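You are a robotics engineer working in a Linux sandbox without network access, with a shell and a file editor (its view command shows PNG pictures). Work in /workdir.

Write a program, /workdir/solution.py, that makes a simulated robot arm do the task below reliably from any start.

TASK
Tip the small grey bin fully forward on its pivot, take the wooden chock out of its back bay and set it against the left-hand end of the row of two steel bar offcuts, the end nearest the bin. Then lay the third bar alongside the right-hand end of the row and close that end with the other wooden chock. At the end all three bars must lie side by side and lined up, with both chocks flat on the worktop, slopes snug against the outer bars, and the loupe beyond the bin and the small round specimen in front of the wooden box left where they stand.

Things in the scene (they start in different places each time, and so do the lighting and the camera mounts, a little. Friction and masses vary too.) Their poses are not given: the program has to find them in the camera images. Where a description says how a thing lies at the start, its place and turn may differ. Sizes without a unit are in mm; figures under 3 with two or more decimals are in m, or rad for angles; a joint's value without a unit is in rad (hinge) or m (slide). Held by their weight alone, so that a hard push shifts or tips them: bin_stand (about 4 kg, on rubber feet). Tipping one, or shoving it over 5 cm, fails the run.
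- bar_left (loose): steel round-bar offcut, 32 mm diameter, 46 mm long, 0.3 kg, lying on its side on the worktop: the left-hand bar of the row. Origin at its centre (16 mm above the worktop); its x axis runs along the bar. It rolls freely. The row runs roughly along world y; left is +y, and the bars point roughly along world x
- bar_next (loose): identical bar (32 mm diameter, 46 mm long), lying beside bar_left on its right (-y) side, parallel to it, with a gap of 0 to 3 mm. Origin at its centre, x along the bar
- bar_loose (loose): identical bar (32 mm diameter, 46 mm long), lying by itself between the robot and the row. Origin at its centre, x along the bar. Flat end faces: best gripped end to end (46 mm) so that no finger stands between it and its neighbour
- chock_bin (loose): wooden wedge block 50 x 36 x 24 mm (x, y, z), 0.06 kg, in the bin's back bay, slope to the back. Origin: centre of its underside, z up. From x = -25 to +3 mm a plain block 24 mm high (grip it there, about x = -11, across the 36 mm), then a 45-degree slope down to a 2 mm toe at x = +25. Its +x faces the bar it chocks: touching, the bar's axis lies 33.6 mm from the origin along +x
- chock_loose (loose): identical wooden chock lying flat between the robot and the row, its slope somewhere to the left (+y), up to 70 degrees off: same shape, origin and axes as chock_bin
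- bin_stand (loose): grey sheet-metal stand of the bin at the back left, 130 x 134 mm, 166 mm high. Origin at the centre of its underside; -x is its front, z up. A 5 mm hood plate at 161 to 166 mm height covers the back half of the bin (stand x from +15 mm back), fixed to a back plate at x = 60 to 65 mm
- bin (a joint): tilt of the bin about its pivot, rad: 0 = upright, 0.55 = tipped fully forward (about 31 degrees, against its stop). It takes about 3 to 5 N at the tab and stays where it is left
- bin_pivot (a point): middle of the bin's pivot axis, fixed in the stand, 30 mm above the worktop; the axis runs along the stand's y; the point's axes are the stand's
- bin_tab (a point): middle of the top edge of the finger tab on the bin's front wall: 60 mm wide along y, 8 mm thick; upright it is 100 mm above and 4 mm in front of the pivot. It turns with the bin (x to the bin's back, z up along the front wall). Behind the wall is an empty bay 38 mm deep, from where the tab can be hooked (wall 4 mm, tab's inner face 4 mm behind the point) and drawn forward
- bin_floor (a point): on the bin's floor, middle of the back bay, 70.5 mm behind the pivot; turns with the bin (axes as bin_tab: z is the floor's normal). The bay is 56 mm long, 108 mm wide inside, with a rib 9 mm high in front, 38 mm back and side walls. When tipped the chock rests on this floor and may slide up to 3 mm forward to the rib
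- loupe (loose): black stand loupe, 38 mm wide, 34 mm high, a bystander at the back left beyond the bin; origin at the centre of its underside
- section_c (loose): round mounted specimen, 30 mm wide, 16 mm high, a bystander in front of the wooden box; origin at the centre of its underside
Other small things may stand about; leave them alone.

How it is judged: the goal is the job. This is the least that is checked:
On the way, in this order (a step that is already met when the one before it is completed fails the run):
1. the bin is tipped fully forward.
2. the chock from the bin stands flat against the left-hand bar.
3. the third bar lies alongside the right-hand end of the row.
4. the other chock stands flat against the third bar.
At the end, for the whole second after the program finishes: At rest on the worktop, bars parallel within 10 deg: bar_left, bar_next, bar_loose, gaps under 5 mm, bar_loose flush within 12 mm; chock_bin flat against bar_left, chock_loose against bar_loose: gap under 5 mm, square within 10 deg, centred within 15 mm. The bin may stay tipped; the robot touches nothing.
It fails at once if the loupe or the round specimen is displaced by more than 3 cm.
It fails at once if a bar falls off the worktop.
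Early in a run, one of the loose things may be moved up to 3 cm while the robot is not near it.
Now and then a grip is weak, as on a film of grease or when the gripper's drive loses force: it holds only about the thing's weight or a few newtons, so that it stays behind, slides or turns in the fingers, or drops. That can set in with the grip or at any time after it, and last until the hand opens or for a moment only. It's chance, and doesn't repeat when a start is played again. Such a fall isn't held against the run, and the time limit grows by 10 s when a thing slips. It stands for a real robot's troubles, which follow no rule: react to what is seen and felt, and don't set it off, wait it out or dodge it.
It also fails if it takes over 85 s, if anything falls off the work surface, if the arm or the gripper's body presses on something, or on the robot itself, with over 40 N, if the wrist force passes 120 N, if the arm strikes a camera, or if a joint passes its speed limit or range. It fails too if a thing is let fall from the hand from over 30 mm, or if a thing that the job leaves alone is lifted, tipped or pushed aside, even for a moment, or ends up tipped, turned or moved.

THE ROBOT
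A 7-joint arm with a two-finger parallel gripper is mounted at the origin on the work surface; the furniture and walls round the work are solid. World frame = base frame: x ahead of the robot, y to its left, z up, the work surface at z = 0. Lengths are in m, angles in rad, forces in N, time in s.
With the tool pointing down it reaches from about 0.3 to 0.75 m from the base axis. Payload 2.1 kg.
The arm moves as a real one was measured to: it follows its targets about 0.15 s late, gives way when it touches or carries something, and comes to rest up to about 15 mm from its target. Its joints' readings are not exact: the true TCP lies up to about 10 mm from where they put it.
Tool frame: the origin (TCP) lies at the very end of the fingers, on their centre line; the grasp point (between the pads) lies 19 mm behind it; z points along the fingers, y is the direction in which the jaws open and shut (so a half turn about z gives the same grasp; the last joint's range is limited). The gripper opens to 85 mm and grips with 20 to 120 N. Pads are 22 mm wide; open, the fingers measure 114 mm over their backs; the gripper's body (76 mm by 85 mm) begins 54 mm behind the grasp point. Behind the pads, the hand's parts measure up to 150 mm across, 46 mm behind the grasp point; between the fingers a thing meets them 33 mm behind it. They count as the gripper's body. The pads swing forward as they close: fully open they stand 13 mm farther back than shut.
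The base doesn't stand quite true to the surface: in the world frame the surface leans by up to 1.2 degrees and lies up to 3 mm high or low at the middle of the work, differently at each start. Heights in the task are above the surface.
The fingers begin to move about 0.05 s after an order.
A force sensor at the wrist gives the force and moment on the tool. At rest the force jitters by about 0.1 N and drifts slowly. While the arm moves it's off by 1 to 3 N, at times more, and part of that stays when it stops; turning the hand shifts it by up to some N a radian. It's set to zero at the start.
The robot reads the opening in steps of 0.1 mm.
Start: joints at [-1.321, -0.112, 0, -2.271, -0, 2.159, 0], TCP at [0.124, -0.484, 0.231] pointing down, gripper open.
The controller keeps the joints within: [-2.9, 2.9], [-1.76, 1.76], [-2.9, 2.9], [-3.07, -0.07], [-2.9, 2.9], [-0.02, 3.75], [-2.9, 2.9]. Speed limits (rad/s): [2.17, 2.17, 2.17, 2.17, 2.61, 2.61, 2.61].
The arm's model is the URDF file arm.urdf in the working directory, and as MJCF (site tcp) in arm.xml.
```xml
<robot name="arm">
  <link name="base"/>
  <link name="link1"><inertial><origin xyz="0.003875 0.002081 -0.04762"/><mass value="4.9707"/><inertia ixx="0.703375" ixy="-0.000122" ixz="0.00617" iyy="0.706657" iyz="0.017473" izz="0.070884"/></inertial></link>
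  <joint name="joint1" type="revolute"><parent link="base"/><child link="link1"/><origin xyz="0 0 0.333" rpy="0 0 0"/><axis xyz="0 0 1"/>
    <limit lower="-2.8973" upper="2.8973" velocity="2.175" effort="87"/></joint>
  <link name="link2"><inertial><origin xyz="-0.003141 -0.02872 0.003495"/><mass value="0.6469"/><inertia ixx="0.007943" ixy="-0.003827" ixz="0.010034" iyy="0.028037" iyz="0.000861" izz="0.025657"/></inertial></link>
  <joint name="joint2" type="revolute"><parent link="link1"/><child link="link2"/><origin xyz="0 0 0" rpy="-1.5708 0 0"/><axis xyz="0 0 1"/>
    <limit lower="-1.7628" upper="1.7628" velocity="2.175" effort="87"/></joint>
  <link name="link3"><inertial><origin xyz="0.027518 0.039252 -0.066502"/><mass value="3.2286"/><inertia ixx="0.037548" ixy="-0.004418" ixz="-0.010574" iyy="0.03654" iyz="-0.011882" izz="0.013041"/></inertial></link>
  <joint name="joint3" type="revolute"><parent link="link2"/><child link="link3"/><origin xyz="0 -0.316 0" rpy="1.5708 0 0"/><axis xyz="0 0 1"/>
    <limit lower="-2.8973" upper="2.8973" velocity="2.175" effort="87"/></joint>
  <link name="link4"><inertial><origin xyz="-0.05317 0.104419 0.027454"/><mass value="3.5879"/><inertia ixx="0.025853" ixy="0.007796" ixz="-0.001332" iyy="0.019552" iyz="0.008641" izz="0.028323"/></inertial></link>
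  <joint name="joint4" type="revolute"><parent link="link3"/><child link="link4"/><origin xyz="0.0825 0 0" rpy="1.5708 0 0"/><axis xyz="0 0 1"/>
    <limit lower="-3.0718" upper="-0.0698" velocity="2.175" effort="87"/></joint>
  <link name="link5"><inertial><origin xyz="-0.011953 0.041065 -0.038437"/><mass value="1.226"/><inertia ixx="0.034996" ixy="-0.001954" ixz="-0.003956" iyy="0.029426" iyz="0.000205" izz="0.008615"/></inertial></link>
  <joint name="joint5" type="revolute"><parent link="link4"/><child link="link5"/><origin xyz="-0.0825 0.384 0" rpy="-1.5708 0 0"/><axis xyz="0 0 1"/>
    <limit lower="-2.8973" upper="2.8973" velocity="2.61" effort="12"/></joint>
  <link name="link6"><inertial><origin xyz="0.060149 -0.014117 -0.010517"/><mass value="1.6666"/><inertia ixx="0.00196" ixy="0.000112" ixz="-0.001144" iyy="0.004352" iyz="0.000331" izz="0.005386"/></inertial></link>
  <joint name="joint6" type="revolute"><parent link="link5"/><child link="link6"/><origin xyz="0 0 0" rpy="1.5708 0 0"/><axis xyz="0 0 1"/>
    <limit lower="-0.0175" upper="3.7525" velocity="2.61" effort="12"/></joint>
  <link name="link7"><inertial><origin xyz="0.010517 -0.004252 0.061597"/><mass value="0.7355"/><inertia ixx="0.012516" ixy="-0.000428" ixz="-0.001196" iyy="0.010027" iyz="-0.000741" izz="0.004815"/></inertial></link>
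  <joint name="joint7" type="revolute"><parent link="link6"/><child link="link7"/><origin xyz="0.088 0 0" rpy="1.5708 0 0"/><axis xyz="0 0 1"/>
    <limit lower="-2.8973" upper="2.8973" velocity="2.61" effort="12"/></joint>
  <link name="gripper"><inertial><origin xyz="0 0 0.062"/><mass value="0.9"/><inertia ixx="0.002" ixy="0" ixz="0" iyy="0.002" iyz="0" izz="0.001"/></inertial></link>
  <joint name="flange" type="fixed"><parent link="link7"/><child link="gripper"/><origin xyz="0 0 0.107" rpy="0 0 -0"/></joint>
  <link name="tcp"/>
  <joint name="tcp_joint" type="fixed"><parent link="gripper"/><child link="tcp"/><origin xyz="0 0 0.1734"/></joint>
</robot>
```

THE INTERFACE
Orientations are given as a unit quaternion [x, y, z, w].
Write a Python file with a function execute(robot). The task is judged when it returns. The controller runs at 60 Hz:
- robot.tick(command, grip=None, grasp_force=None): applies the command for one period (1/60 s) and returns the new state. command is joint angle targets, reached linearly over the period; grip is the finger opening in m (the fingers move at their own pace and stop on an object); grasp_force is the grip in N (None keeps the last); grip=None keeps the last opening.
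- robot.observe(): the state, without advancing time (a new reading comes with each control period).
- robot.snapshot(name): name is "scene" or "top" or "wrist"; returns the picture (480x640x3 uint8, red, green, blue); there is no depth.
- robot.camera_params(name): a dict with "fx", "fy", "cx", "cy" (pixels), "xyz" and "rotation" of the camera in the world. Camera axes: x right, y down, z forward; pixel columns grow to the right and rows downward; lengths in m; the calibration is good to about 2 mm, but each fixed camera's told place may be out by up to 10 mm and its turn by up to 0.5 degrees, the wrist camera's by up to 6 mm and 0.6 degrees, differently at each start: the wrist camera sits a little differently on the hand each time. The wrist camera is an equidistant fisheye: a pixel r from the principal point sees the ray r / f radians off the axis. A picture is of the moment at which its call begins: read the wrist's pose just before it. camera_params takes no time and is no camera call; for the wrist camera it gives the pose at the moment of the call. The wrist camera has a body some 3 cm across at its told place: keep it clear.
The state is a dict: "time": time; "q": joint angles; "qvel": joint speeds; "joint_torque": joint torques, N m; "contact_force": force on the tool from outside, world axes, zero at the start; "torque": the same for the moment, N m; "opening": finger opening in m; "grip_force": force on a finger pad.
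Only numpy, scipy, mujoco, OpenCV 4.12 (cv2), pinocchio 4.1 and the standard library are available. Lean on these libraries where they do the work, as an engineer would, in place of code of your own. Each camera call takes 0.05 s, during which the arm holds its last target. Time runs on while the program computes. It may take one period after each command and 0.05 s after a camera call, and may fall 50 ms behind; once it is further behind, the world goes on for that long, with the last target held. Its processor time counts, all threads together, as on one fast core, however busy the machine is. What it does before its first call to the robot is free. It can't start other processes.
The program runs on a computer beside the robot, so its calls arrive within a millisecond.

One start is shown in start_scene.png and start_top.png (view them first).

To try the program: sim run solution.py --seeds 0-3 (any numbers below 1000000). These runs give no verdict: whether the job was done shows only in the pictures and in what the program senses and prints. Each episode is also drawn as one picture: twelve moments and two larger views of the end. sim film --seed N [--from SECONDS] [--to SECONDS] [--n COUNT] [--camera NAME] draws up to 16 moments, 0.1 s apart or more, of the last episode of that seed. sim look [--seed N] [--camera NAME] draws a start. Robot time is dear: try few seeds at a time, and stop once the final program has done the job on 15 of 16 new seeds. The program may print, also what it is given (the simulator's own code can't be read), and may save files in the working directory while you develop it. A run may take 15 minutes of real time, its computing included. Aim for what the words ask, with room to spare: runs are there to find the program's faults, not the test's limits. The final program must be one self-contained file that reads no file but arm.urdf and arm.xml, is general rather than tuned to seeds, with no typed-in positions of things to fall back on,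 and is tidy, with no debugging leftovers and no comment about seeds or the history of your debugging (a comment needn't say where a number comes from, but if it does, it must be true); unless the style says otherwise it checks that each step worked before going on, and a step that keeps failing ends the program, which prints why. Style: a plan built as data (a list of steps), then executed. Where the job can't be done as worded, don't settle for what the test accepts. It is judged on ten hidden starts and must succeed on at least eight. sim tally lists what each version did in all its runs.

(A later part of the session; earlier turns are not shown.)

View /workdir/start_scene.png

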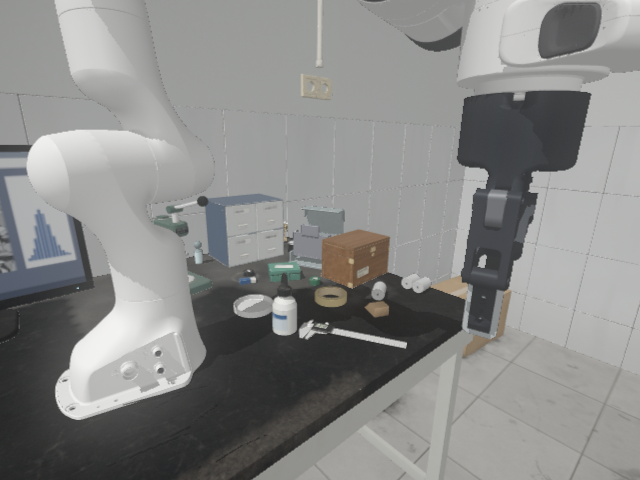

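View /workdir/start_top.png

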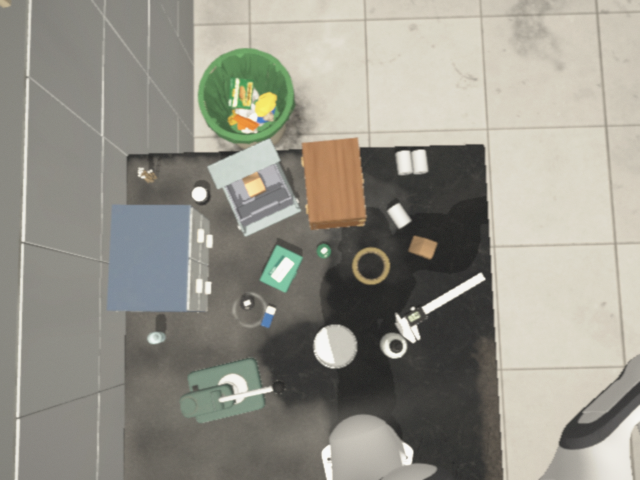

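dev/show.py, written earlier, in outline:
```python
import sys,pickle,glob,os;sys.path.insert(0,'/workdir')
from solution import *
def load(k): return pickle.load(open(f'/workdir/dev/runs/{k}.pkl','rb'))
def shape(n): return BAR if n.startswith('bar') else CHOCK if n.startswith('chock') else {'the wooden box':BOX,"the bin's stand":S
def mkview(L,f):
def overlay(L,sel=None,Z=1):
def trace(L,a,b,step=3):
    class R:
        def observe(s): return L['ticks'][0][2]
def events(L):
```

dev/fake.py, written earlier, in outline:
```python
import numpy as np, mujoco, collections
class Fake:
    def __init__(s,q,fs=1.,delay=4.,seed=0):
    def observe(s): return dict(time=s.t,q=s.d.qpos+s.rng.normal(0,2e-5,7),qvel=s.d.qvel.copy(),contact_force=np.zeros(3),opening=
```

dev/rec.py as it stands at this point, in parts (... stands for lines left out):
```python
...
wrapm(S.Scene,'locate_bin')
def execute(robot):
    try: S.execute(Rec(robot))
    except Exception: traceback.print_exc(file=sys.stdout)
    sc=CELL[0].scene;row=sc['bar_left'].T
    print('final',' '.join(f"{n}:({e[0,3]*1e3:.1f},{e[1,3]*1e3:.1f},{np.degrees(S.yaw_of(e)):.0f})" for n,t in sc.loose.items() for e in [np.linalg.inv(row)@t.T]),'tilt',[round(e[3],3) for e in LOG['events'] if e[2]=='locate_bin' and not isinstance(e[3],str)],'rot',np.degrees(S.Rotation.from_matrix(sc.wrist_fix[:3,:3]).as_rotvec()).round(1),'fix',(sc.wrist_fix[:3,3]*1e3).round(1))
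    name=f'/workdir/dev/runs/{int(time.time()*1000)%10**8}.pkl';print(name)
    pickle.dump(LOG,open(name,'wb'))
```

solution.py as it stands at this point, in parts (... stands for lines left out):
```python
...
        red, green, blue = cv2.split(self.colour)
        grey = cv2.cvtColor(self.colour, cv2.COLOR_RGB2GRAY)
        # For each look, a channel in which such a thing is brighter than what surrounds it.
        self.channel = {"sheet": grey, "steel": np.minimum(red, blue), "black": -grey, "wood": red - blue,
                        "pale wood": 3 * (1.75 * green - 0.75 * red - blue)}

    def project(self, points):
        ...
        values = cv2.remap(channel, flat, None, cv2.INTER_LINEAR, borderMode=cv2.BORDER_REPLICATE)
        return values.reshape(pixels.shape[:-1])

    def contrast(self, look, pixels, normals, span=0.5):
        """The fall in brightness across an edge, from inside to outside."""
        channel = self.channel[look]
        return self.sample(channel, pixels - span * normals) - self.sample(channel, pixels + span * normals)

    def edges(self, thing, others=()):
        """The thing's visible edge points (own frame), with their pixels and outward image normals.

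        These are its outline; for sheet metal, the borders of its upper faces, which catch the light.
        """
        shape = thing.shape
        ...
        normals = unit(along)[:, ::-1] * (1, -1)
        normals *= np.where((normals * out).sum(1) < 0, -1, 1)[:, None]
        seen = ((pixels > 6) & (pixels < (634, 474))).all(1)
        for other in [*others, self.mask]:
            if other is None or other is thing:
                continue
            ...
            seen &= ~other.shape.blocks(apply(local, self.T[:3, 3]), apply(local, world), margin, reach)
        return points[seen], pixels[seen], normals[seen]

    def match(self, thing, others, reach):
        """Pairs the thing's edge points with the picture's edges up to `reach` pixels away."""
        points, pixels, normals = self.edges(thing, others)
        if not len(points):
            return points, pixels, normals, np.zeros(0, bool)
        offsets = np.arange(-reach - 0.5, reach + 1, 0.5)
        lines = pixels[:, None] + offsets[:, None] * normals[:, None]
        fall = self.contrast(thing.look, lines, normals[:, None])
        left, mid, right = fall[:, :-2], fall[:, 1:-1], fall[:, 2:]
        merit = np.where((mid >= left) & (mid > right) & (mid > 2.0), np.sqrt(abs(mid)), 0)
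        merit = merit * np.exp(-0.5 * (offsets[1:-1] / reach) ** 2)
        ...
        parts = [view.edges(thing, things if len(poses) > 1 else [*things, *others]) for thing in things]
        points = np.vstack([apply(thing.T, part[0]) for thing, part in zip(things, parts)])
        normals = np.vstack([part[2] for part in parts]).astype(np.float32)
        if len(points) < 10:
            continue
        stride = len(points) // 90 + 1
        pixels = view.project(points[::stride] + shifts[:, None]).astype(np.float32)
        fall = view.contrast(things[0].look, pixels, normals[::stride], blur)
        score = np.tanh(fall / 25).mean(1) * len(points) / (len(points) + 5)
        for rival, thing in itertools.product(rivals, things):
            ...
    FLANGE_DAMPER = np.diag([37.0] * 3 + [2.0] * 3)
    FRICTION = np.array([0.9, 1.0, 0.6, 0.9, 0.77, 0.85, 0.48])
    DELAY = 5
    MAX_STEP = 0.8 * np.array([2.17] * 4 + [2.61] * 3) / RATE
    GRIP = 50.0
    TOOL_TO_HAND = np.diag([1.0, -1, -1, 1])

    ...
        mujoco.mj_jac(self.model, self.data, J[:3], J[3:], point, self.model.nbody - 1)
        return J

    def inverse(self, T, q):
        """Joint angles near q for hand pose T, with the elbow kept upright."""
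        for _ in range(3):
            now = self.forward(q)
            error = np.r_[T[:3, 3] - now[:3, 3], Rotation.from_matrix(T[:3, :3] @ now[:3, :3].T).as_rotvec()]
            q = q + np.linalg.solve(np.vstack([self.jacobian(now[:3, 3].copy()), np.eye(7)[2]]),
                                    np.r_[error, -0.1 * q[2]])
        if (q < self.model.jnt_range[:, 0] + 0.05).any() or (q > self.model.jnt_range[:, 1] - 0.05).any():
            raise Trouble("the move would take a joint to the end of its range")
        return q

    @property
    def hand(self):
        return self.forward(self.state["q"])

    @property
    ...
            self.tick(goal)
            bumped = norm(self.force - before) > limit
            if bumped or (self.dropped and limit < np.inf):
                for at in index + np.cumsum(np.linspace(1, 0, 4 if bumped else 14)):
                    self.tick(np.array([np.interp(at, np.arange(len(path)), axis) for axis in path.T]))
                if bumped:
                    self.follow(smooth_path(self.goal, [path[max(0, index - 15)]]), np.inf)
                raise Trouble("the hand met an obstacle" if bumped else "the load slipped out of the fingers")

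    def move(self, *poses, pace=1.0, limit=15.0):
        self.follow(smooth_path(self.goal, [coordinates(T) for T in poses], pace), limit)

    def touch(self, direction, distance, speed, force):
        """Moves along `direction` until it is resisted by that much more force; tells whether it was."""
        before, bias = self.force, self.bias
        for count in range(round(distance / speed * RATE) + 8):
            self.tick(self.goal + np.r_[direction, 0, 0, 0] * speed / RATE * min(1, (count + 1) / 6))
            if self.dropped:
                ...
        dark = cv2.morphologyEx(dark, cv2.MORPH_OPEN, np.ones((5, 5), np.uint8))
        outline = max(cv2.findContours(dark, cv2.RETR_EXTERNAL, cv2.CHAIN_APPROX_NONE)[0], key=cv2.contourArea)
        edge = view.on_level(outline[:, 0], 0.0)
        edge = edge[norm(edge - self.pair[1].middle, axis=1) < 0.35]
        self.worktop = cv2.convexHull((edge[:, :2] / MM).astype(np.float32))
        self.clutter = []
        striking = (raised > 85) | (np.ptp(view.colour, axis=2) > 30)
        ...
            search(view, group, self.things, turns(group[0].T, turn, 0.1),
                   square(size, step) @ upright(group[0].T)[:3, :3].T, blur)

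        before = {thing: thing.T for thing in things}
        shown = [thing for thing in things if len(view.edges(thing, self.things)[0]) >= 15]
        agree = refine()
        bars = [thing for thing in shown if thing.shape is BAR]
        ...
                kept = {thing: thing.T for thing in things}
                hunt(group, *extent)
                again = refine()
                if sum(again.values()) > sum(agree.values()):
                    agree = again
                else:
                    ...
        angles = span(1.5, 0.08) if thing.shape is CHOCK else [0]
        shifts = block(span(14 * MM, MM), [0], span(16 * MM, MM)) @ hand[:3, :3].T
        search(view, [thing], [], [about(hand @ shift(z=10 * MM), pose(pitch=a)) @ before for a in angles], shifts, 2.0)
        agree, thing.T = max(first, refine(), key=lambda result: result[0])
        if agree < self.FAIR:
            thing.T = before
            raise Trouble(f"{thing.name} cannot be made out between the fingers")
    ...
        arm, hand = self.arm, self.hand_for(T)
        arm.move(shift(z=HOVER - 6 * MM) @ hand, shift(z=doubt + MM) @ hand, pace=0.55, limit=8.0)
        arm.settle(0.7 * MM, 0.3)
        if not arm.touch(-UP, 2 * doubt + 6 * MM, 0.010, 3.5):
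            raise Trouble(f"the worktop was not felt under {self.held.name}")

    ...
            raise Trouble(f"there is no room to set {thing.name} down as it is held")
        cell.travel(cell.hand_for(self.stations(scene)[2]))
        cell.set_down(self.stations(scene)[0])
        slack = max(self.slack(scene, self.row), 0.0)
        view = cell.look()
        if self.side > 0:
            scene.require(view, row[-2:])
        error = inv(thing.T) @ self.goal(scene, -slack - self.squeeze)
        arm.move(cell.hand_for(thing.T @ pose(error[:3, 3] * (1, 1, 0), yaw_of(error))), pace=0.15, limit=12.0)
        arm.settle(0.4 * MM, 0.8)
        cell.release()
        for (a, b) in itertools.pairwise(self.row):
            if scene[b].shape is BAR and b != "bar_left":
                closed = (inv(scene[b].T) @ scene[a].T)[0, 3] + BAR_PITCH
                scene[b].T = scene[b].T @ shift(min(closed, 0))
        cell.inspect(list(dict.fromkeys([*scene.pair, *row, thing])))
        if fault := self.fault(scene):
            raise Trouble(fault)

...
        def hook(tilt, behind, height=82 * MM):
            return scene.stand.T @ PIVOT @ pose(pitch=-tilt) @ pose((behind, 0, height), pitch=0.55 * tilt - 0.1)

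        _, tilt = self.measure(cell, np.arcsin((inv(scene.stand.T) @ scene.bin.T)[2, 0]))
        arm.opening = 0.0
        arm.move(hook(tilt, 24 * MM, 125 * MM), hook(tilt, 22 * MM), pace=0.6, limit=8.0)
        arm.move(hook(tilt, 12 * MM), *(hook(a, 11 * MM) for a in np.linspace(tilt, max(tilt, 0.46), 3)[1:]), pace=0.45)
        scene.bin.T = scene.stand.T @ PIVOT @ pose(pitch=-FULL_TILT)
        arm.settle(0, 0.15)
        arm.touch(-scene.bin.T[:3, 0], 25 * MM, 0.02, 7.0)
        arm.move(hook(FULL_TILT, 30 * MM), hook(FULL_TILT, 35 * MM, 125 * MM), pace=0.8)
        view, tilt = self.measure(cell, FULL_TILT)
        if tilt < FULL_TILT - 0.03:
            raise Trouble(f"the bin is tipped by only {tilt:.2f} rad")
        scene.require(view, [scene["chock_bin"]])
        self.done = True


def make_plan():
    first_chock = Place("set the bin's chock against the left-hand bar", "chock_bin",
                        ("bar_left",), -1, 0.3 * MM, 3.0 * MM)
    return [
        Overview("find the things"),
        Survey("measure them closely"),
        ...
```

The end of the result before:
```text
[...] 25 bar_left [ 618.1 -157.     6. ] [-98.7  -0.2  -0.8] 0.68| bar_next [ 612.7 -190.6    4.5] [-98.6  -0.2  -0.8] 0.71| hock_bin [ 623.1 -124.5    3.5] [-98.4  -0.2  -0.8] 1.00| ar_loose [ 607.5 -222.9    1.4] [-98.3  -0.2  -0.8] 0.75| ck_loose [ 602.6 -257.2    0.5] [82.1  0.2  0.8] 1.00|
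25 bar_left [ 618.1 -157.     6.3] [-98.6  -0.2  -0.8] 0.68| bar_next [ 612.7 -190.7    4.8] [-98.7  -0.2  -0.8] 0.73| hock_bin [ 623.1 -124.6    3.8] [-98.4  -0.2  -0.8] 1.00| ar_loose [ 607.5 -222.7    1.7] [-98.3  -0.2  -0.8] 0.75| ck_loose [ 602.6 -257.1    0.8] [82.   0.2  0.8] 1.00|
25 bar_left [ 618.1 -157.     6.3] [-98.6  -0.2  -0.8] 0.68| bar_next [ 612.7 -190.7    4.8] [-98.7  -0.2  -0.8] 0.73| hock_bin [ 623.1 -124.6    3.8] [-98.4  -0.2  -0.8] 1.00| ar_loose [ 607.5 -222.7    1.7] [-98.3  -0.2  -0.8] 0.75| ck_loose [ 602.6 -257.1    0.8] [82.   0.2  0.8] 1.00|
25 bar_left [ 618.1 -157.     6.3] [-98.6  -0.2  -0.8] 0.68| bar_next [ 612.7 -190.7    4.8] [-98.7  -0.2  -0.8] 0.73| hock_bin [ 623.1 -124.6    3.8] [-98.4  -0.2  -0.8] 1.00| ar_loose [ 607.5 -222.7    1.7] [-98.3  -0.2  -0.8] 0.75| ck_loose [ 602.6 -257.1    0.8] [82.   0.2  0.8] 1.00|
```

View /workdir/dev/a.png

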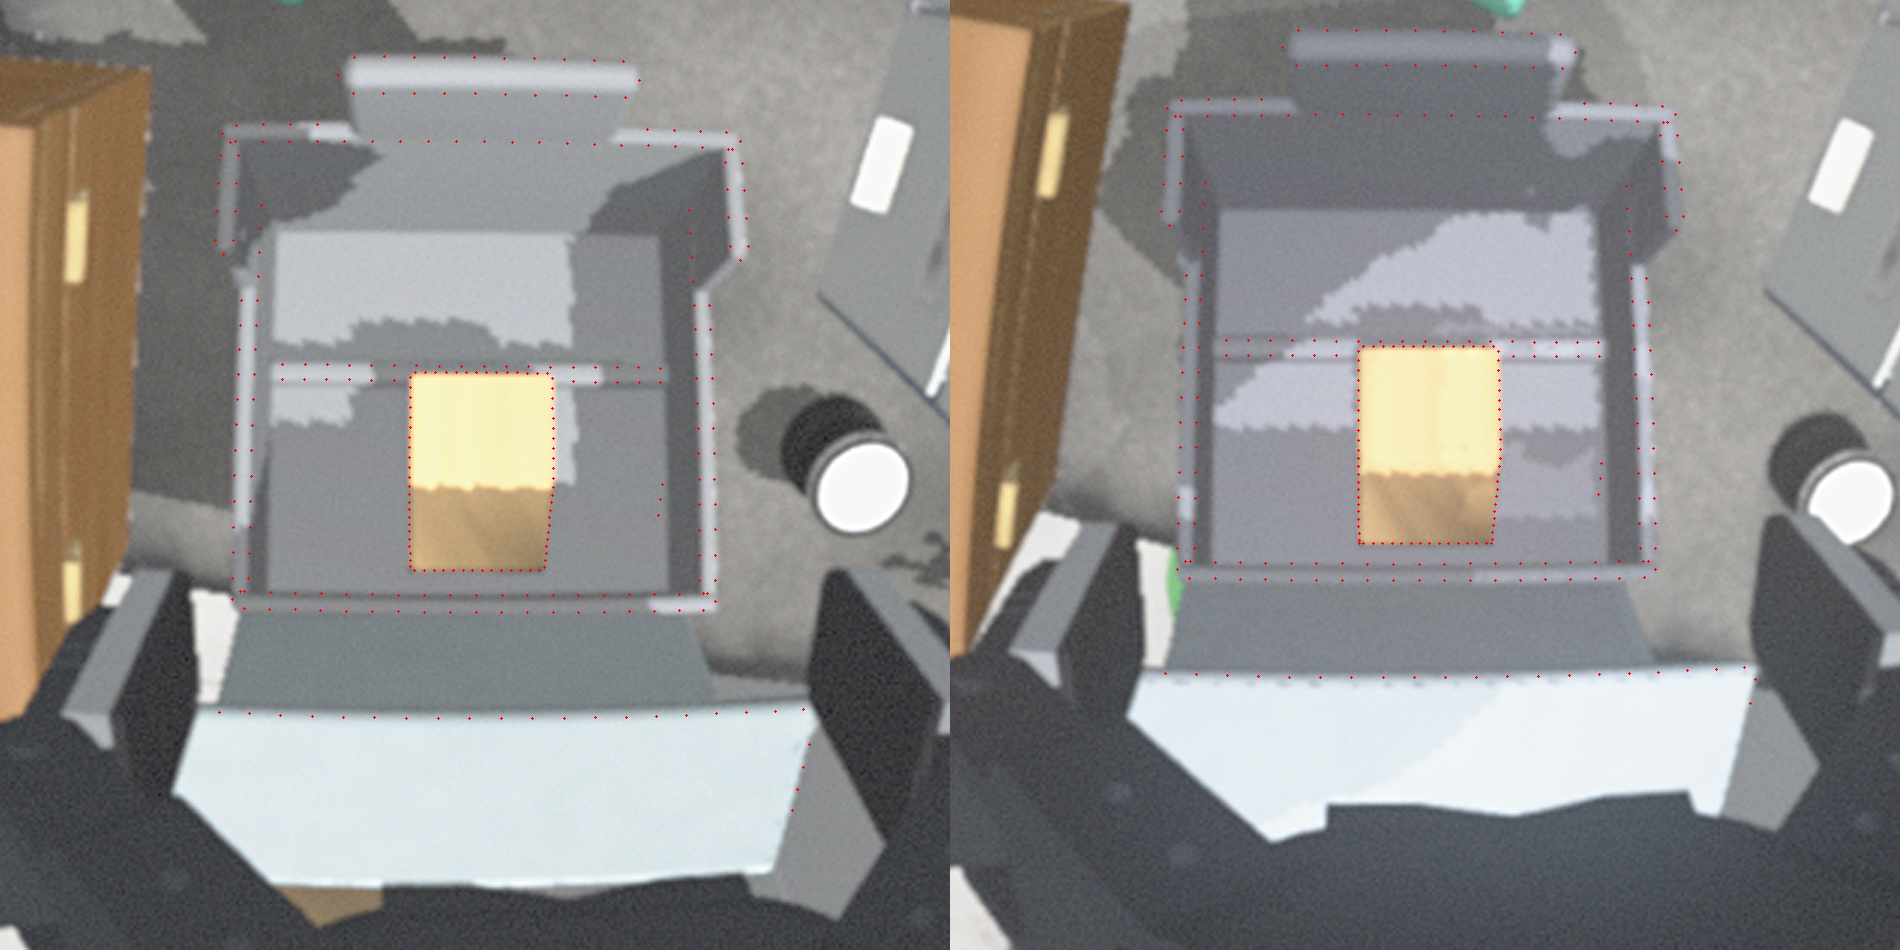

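```bash
cd /workdir; python3 dev/show.py 19161031 t 28.2 31.6 6; python3 - <<'E'
import sys;sys.path.insert(0,'/workdir/dev')
from show import *
np.set_printoptions(precision=0,linewidth=250)
out=[]
for k,i in ((19161031,25),(19161031,21),(19094670,-1),(18114539,14)):
    L=load(k);i%=len(L['shots']);overlay(L,[i],3);out.append(cv2.imread('dev/a.png')[0:1300,800:1270])
cv2.imwrite('dev/a.png',np.hstack(out))
E
```

View /workdir/dev/a.png

```text
28.21 [ 625.4 -110.8    7. ] err [ 0.4 -0.3 -1.1] F [-0.3  0.6 -0.6] op 35.1 gf 52.0
28.31 [ 625.4 -110.8    5.7] err [ 0.4 -0.3 -0.8] F [-0.2 -0.2  0.8] op 35.1 gf 52.2
28.41 [ 625.9 -110.9    5.8] err [-0.1 -0.2 -0.6] F [ 0.2  0.2 -0.3] op 35.1 gf 52.1
28.51 [ 625.9 -110.9    5.8] err [-0.1 -0.2 -0.3] F [-0.5  0.1 -1.1] op 35.1 gf 52.1
28.61 [ 625.9 -110.9    5.7] err [-0.1 -0.2 -0.1] F [-0.2  0.3  0.4] op 35.1 gf 52.1
28.76 [ 625.9 -110.9    5.7] err [-0.1 -0.2 -0.1] F [0.1 0.2 0.3] op 35.1 gf 52.1
28.86 [ 625.9 -110.9    5.7] err [-0.1 -0.4 -0.1] F [0.  0.2 0.3] op 35.1 gf 52.1
28.96 [ 625.9 -110.9    5.6] err [-0.2 -0.8 -0.1] F [-0.1  0.2  0.3] op 35.1 gf 52.1
29.06 [ 625.9 -111.     5.7] err [-0.2 -1.2 -0.1] F [0.1 0.3 0.3] op 35.1 gf 52.1
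29.16 [ 625.7 -111.9    5.7] err [-0.2 -1.2 -0.1] F [0.  1.1 0.4] op 35.1 gf 52.1
29.26 [ 625.4 -113.3    5.7] err [-0.2 -0.9 -0.1] F [-0.3  0.1 -0. ] op 35.1 gf 52.1
29.36 [ 625.2 -114.6    5.7] err [-0.1 -0.9 -0.1] F [0.  0.6 0.2] op 35.1 gf 52.1
29.46 [ 625.  -115.6    5.6] err [-0.2 -1.3 -0. ] F [0.2 0.5 0.6] op 35.1 gf 52.1
29.56 [ 624.9 -116.6    5.7] err [-0.3 -1.7 -0.1] F [0.1 0.6 0.3] op 35.1 gf 52.1
29.66 [ 624.6 -118.     5.7] err [-0.2 -1.6 -0.1] F [0.4 0.9 0.2] op 35.1 gf 52.2
29.76 [ 624.2 -119.8    5.7] err [-0.1 -1.1 -0. ] F [0.1 0.2 1. ] op 35.1 gf 52.2
29.86 [ 624.  -121.1    5.7] err [ 0.  -0.8 -0. ] F [0.2 0.6 1.1] op 35.1 gf 52.2
29.96 [ 623.9 -121.7    5.6] err [ 0. -1.  0.] F [0.2 0.6 0.8] op 35.1 gf 52.2
30.06 [ 623.8 -122.1    5.7] err [-0.  -1.1 -0. ] F [0.2 0.7 0.7] op 35.1 gf 52.2
30.16 [ 623.7 -122.5    5.7] err [ 0. -1. -0.] F [-0.   0.8  0.9] op 35.1 gf 52.2
30.26 [ 623.6 -123.     5.7] err [ 0.1 -0.6 -0. ] F [0.2 1.  0.6] op 35.1 gf 52.2
30.36 [ 623.6 -123.1    5.7] err [ 0.1 -0.5 -0. ] F [0.1 0.8 0.6] op 35.1 gf 52.2
30.46 [ 623.7 -123.1    5.7] err [ 0.1 -0.5 -0. ] F [0.2 0.7 0.7] op 35.1 gf 52.2
30.56 [ 623.6 -123.1    5.7] err [ 0.1 -0.5 -0. ] F [0.2 0.7 0.5] op 35.1 gf 52.2
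30.66 [ 623.6 -123.1    5.7] err [ 0.1 -0.5 -0. ] F [0.2 0.8 0.3] op 35.1 gf 52.2
30.76 [ 623.6 -123.1    5.7] err [ 0.1 -0.5 -0. ] F [0.2 0.8 0.3] op 35.1 gf 52.2
30.86 [ 623.6 -123.1    5.7] err [ 0.1 -0.5 -0. ] F [0.3 0.9 0.4] op 35.1 gf 52.2
30.96 [ 623.6 -123.2    5.7] err [ 0.1 -0.4 -0.1] F [0.2 0.9 0.3] op 35.1 gf 52.2
31.06 [ 623.6 -123.4    5.7] err [ 0.1 -0.2 -0. ] F [-0.1  0.9 -0.3] op 40.9 gf 0.0
31.16 [ 623.6 -123.7    5.7] err [ 0.2  0.1 -0.1] F [0.4 0.5 0.1] op 50.0 gf 0.0
31.26 [ 623.5 -123.8    5.7] err [0.2 0.2 0.2] F [ 0.1  0.5 -0.1] op 50.0 gf 0.0
31.36 [ 623.7 -123.9    6.1] err [0.  0.3 4.4] F [-0.2  0.4 -1.1] op 50.0 gf 0.0
31.46 [ 625.4 -124.2   11.2] err [-1.5  0.6  9.8] F [-0.7  0.9 -1.4] op 50.0 gf 0.0
31.56 [ 626.3 -124.5   22.5] err [-2.2  0.9 10.3] F [-0.7  0.6 -0.3] op 50.0 gf 0.0
```

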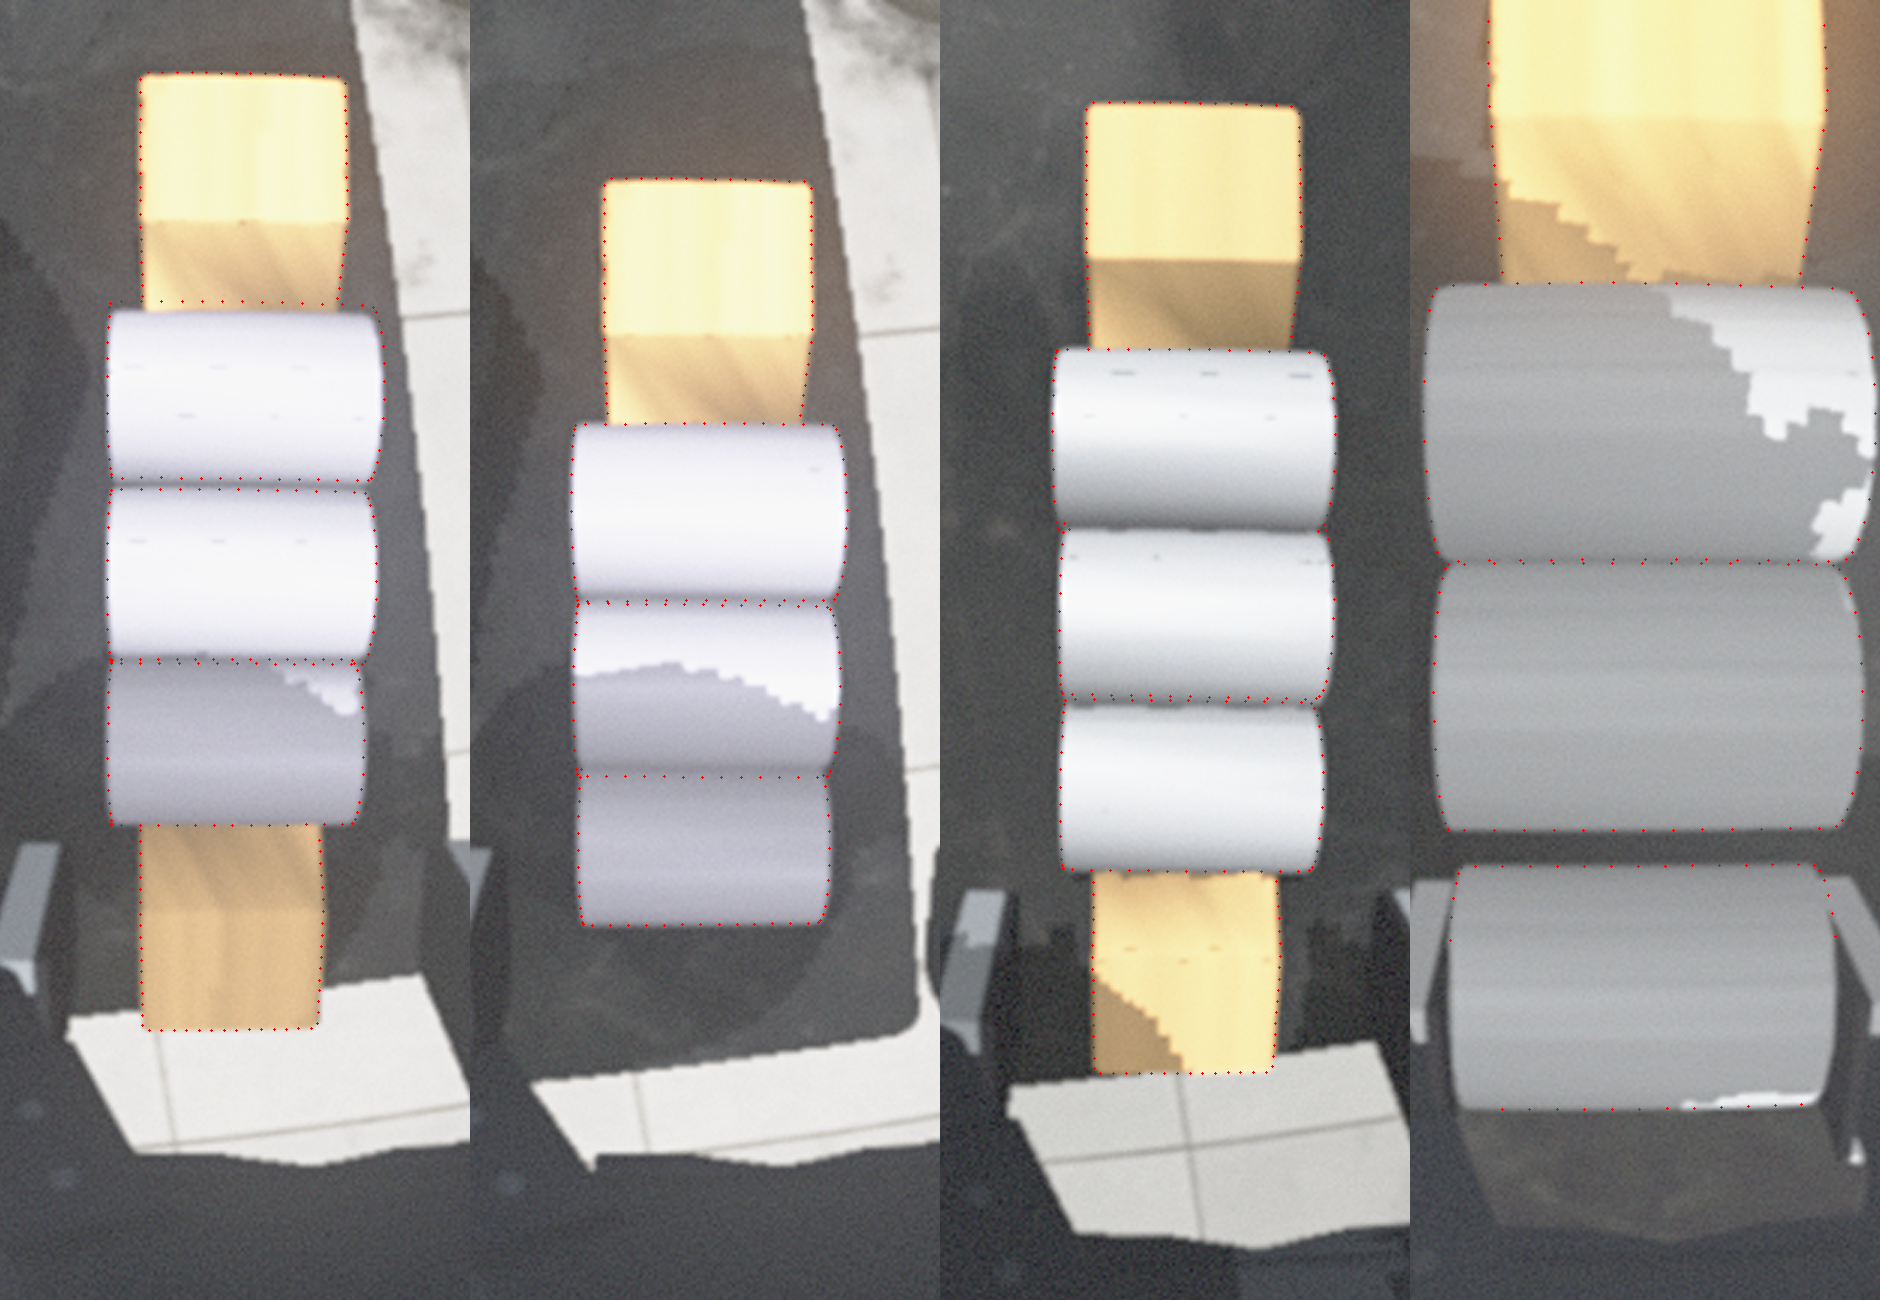

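```bash
cd /workdir; python3 - <<'E'
s=open('solution.py').read()
def rep(a,b):
    global s
    assert s.count(a)==1,(s.count(a),a)
    s=s.replace(a,b)
rep('"steel": np.minimum(red, blue), "black": -grey, "wood": red - blue,\n                        "pale wood"','"black": -grey, "steel": np.minimum(blue, 2 * blue - red),\n                        "wood": red - blue, "pale wood"')
a=s.index("    def contrast(self");b=s.index("    def edges(self")
s=s[:a]+'''    def contrast(self, look, pixels, normals, seams, span=0.5):
        """The fall in brightness outwards across an edge; where two bars meet, the depth of the dark seam."""
        channel = self.channel[look]
        fall = self.sample(channel, pixels - span * normals) - self.sample(channel, pixels + span * normals)
        if not seams.any():
            return fall
        sides = [self.sample(channel, pixels + way * max(span, 2.0) * normals) for way in (-1, 1)]
        return np.where(seams, (sides[0] + sides[1]) / 2 - self.sample(channel, pixels), fall)

'''+s[b:]
rep('''with their pixels and outward image normals.

        These are''','''their pixels, outward image normals and seam flags.

        The edges are''')
a=s.index("        for other in [*others, self.mask]:");b=s.index("    def match(")
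s=s[:a]+'''        seams = np.zeros_like(seen)
        for other in [*others, self.mask]:
            if other is None or other is thing:
                continue
            lines = apply(inv(other.T), self.T[:3, 3]), apply(inv(other.T), world)
            if thing.look == other.look == "steel":
                seams |= other.shape.blocks(*lines, 0.7 * MM, 3.0)
                seen &= ~other.shape.blocks(*lines, -1.0 * MM)
            else:   # there is no outline against the same colour behind it
                seen &= ~other.shape.blocks(*lines, 0.8 * MM, 3.0 if thing.look == other.look != "sheet" else 1.0)
        return points[seen], pixels[seen], normals[seen], seams[seen]

'''+s[b:]
rep("points, pixels, normals = self.edges(thing, others)","points, pixels, normals, seams = self.edges(thing, others)")
rep("        fall = self.contrast(thing.look, lines, normals[:, None])\n",'''        fall = self.contrast(thing.look, lines, normals[:, None], seams[:, None])
        if thing.look == "steel":   # past the worktop's edge, the floor behind a bar is the brighter
            fall = np.where(seams[:, None], fall, np.maximum(fall, -0.3 * fall))
''')
rep("        if len(points) < 10:\n            continue","        seams = np.concatenate([part[3] for part in parts])\n        if len(points) < 10:\n            continue")
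rep("pixels, normals[::stride], blur)","pixels, normals[::stride], seams[::stride], blur)")
# inverse kinematics and timing
a=s.index("    def inverse(self");b=s.index("    @property\n    def hand(self)")
s=s[:a]+'''    def inverse(self, T, q):
        """Joint angles near q for hand pose T; the spare joint goes to keep joints 3 and 5 near zero."""
        for _ in range(3):
            now = self.forward(q)
            error = np.r_[T[:3, 3] - now[:3, 3], cv2.Rodrigues(T[:3, :3] @ now[:3, :3].T)[0][:, 0]]
            rows = np.vstack([self.jacobian(now[:3, 3].copy()), self.POSTURE, 0.001 * np.eye(7)])
            q = q + np.linalg.lstsq(rows, np.r_[error, -self.POSTURE @ q, np.zeros(7)])[0]
        if (q < self.model.jnt_range[:, 0] + 0.05).any() or (q > self.model.jnt_range[:, 1] - 0.05).any():
            raise Trouble("the move would take a joint to the end of its range")
        return q

'''+s[b:]
rep("    MAX_STEP = 0.8 * np.array([2.17] * 4 + [2.61] * 3) / RATE\n","    MAX_STEP = 0.7 * np.array([2.17] * 4 + [2.61] * 3) / RATE\n    POSTURE = 0.002 * np.eye(7)[[2, 4]]\n")
rep('''        self.follow(smooth_path(self.goal, [coordinates(T) for T in poses], pace), limit)
''','''        """Moves through the poses, more slowly than `pace` if the joints would be hurried."""
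        goals = [coordinates(T) for T in poses]
        joints = [self.targets[-1]]
        for goal in smooth_path(self.goal, goals, pace)[2::3]:
            joints.append(self.inverse(pose(goal[:3], *goal[3:]), joints[-1]))
        haste = (abs(np.diff(joints, axis=0)) / 3 / self.MAX_STEP).max() / 0.9
        jolt = np.sqrt(abs(np.diff(joints, 2, axis=0)).max() * (RATE / 3) ** 2 / 7)
        self.follow(smooth_path(self.goal, goals, pace / max(1, haste, jolt)), limit)
''')
rep("np.linspace(1, 0, 4 if bumped else 14)","np.linspace(1, 0, 8 if bumped else 14)")
rep("[path[max(0, index - 15)]]), np.inf)","[path[max(0, index - 15)]], 0.4), np.inf)")
rep('''    def touch(self, direction, distance, speed, force):
        """Moves along `direction` until it is resisted by that much more force; tells whether it was."""
        before, bias = self.force, self.bias
''','''    def touch(self, direction, distance, speed, force, before):
        """Moves along `direction` until resisted by `force` more than the reading `before`; tells if it was."""
        bias = self.bias
''')
rep("0.010, 3.5):","0.010, 3.5, arm.force):")
# worktop outline
rep("        edge = edge[norm(edge - self.pair[1].middle, axis=1) < 0.35]\n","        edge = np.vstack([edge[norm(edge - self.pair[1].middle, axis=1) < 0.35], self.stand.middle, np.zeros(3)])\n")
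rep('''        before = {thing: thing.T for thing in things}
        shown''','''        plane = upright(things[0].T)
        for thing in things[1:]:
            thing.T = self.lying(thing.T, thing.shape, plane)
        before = {thing: thing.T for thing in things}
        shown''')
rep("if sum(again.values()) > sum(agree.values()):","if sum(again.values()) > sum(agree.values()) + 0.05:")
rep('''        agree, thing.T = max(first, refine(), key=lambda result: result[0])
''','''        second = refine()
        agree, thing.T = second if second[0] > first[0] + 0.12 else first
''')
rep("        slack = max(self.slack(scene, self.row), 0.0)\n",'''        slack = self.slack(scene, self.row if self.side > 0 else ("bar_left", "bar_next"))
        slack = slack if 0 < slack < 15 * MM else 0.0
''')
a=s.index("        error = inv(thing.T) @ self.goal(scene, -slack");b=s.index("        cell.inspect(list(dict")
s=s[:a]+'''        error = inv(thing.T) @ self.goal(scene, -slack - self.squeeze)
        arm.move(cell.hand_for(thing.T @ pose(error[:3, 3] * (1, 1, 0), yaw_of(error))), pace=0.13, limit=12.0)
        arm.settle(0.6 * MM, 0.6)
        cell.release()
        pushed = thing
        for other in reversed(row):     # expect the others where it has pushed them
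            ahead = -self.side * apply(inv(other.T), pushed.T[:3, 3])[0] + self.spacing(scene, other.name, pushed.name)
            other.T = other.T @ shift(-self.side * max(ahead, 0))
            pushed = other
'''+s[b:]
a=s.index("        _, tilt = self.measure(cell, np.arcsin");b=s.index("def make_plan")
s=s[:a]+'''        _, tilt = self.measure(cell, np.arcsin((inv(scene.stand.T) @ scene.bin.T)[2, 0]))
        arm.opening = 0.0
        arm.move(hook(tilt, 24 * MM, 125 * MM), hook(tilt, 22 * MM), pace=0.6, limit=8.0)
        arm.settle()
        free = arm.force
        arm.move(hook(tilt, 12 * MM), *(hook(a, 11 * MM) for a in np.linspace(tilt, max(tilt, 0.46), 3)[1:]), pace=0.45)
        tipped = scene.bin.T = scene.stand.T @ PIVOT @ pose(pitch=-FULL_TILT)
        stopped = arm.touch(-tipped[:3, 0], 25 * MM, 0.02, 11.0, free)
        arm.move(hook(FULL_TILT, 30 * MM), hook(FULL_TILT, 35 * MM, 125 * MM), pace=0.7)
        view, tilt = self.measure(cell, FULL_TILT)
        if not stopped or tilt < FULL_TILT - 0.06:
            raise Trouble(f"the bin, tipped by {tilt:.2f} rad, has not come to its stop")
        chock = scene["chock_bin"]
        chock.T = turned(chock.T, chock.T[:3, 2], tipped[:3, 2], chock.middle)
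        scene.require(view, [chock])
        self.done = True


'''+s[b:]
open('solution.py','w').write(s)
s=open('dev/rec.py').read()
s=s.replace("    except Exception: traceback.print_exc(file=sys.stdout)\n","    except BaseException: print(traceback.format_exc()[-600:])\n").replace("round(e[3],3)","round(float(e[3]),3)")
open('dev/rec.py','w').write(s)
E
cat > dev/t7.py <<'E'
import sys;sys.path.insert(0,'/workdir/dev')
from show import *
import solution as S
from fake import Fake
# replay of row fits
for k,idx in ((19161031,(13,17,21,23,24,25)),(19094670,(-1,)),(18114539,(3,4,10,15,19))):
    L=load(k)
    for i in idx:
        i%=len(L['shots']);f=[f for f in L['fits'] if f['shot']==i and len(f['names'])>1][0];v=mkview(L,f)
        sc=Scene(None,None)
        for t in sc.things: t.T=f['poses'].get(t.name,t.T)
        th=[sc[n] for n in f['names']];sc.locate(v,th)
        ag=fit(v,th,[sliding(t,1e-5,1e-5) for t in th],sc.things,(2,))
        print(k,i,*[f"{t.name}:{(inv(th[0].T)@t.T)[0,3]*1e3:.1f}({ag[t]:.2f})" for t in th],'z',round(th[0].T[2,3]*1e3,1))
# joint paths into the bin
for yaw,xy in ((0,(.53,.21)),(.5,(.56,.2)),(.1,(.58,.24)),(.55,(.58,.18))):
    f=Fake(np.array([.3,.2,0,-2.,0,2.2,0.]));A=Arm(f);A.move(pose((xy[0]-.04,xy[1],.2),yaw,-.1));V=[]
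    t=f.tick
    def tk(*a): s=t(*a);V.append(abs(s['qvel']));return s
    f.tick=tk;t0=f.t
    for T in (pose((xy[0]-.02,xy[1],.11),yaw,-.55),pose((*xy,.07),yaw,-.55),pose((.55,0,.14),-1.5,0)):
        A.move(T);A.settle();print(np.round(f.d.qpos,2).tolist(),(A.hand[:3,3]-T[:3,3])*1e3,round(f.t-t0,2))
    print('vmax',np.max(V,0))
E
OMP_NUM_THREADS=1 python3 dev/t7.py;OMP_NUM_THREADS=1 python3 dev/t6.py | grep -E "None|not"
```

View /workdir/dev/a.png

```text
19161031 13 bar_left:-0.0(0.98) bar_next:32.4(0.91) chock_bin:-38.0(1.00) z 3.6
19161031 17 bar_left:0.0(0.98) bar_next:32.3(0.86) chock_bin:-35.6(1.00) z 3.5
19161031 21 bar_left:0.0(1.00) bar_next:32.1(0.98) chock_bin:-34.2(1.00) bar_loose:63.9(0.91) z 3.8
19161031 23 bar_next:-0.0(1.00) bar_loose:32.3(1.00) z 4.2
19161031 24 bar_next:0.0(0.98) bar_loose:32.2(0.86) z 3.8
19161031 25 bar_left:0.0(1.00) bar_next:32.0(1.00) chock_bin:-34.0(1.00) bar_loose:64.4(0.98) chock_loose:97.8(1.00) z 4.1
19094670 20 bar_left:-0.0(0.95) bar_next:31.8(1.00) chock_bin:-33.8(1.00) bar_loose:64.4(0.95) chock_loose:97.8(1.00) z -1.9
18114539 3 bar_left:0.0(0.98) bar_next:34.4(0.96) z -1.4
18114539 4 bar_left:0.0(1.00) bar_next:34.8(1.00) z -2.1
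18114539 10 bar_left:0.0(0.98) chock_bin:-36.5(1.00) z -1.2
18114539 15 bar_left:0.0(0.91) bar_next:32.9(0.82) bar_loose:65.0(0.93) z -2.8
18114539 19 bar_next:0.0(0.98) bar_loose:31.8(1.00) chock_loose:66.3(0.98) z -2.4
[0.48, 0.12, -0.16, -2.47, -1.38, 2.99, 1.66] [-0.2 -0.4  0.5] 2.18
[0.48, 0.27, -0.18, -2.35, -1.61, 3.03, 1.89] [0.4 0.5 1. ] 2.93
[0.0, 0.16, 0.0, -2.2, -0.0, 2.36, 1.5] [ 0.1  1.2 -0.6] 6.45
vmax [2.2 1.3 1.9 1.6 2.6 1.9 2.4]
[-0.25, 0.21, 0.53, -2.58, -0.17, 3.3, -0.08] [ 0.4 -1.7  0.4] 3.62
[-0.04, 0.35, 0.32, -2.5, -0.15, 3.37, -0.12] [0.  0.7 0.5] 4.43
[0.0, 0.16, -0.0, -2.19, -0.0, 2.35, 1.5] [ 0.2  0.  -0.5] 8.73
vmax [1.5 0.6 1.5 0.3 2.  0.7 2. ]
[1.23, 0.33, -0.76, -2.46, 0.02, 3.21, 0.43] [-0.   0.1  0.3] 3.02
[1.0, 0.45, -0.54, -2.38, 0.08, 3.27, 0.38] [ 0.7 -0.2  0.6] 3.62
[0.0, 0.16, -0.0, -2.19, -0.0, 2.36, 1.5] [ 0.4  0.7 -0.6] 7.3
vmax [1.6 0.5 1.6 0.4 2.  0.8 1.8]
[-0.5, 0.27, 0.74, -2.54, -0.12, 3.26, -0.26] [-0.2  3.1  1.9] 3.5
[-0.27, 0.4, 0.49, -2.45, -0.14, 3.32, -0.26] [-0.2 -0.3  0.4] 4.22
[0.0, 0.16, -0.0, -2.19, -0.0, 2.35, 1.5] [ 0.3  0.1 -0.6] 8.17
vmax [1.5 0.5 1.5 0.4 2.  0.7 2. ]
25 D 148 heel -5 shift 0 [None, None, (0, 0)] 0.75 0.04
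39 D 53 heel 101 shift 45 [(6, 0), None, (-34, 12)] 0.95 0.08
```

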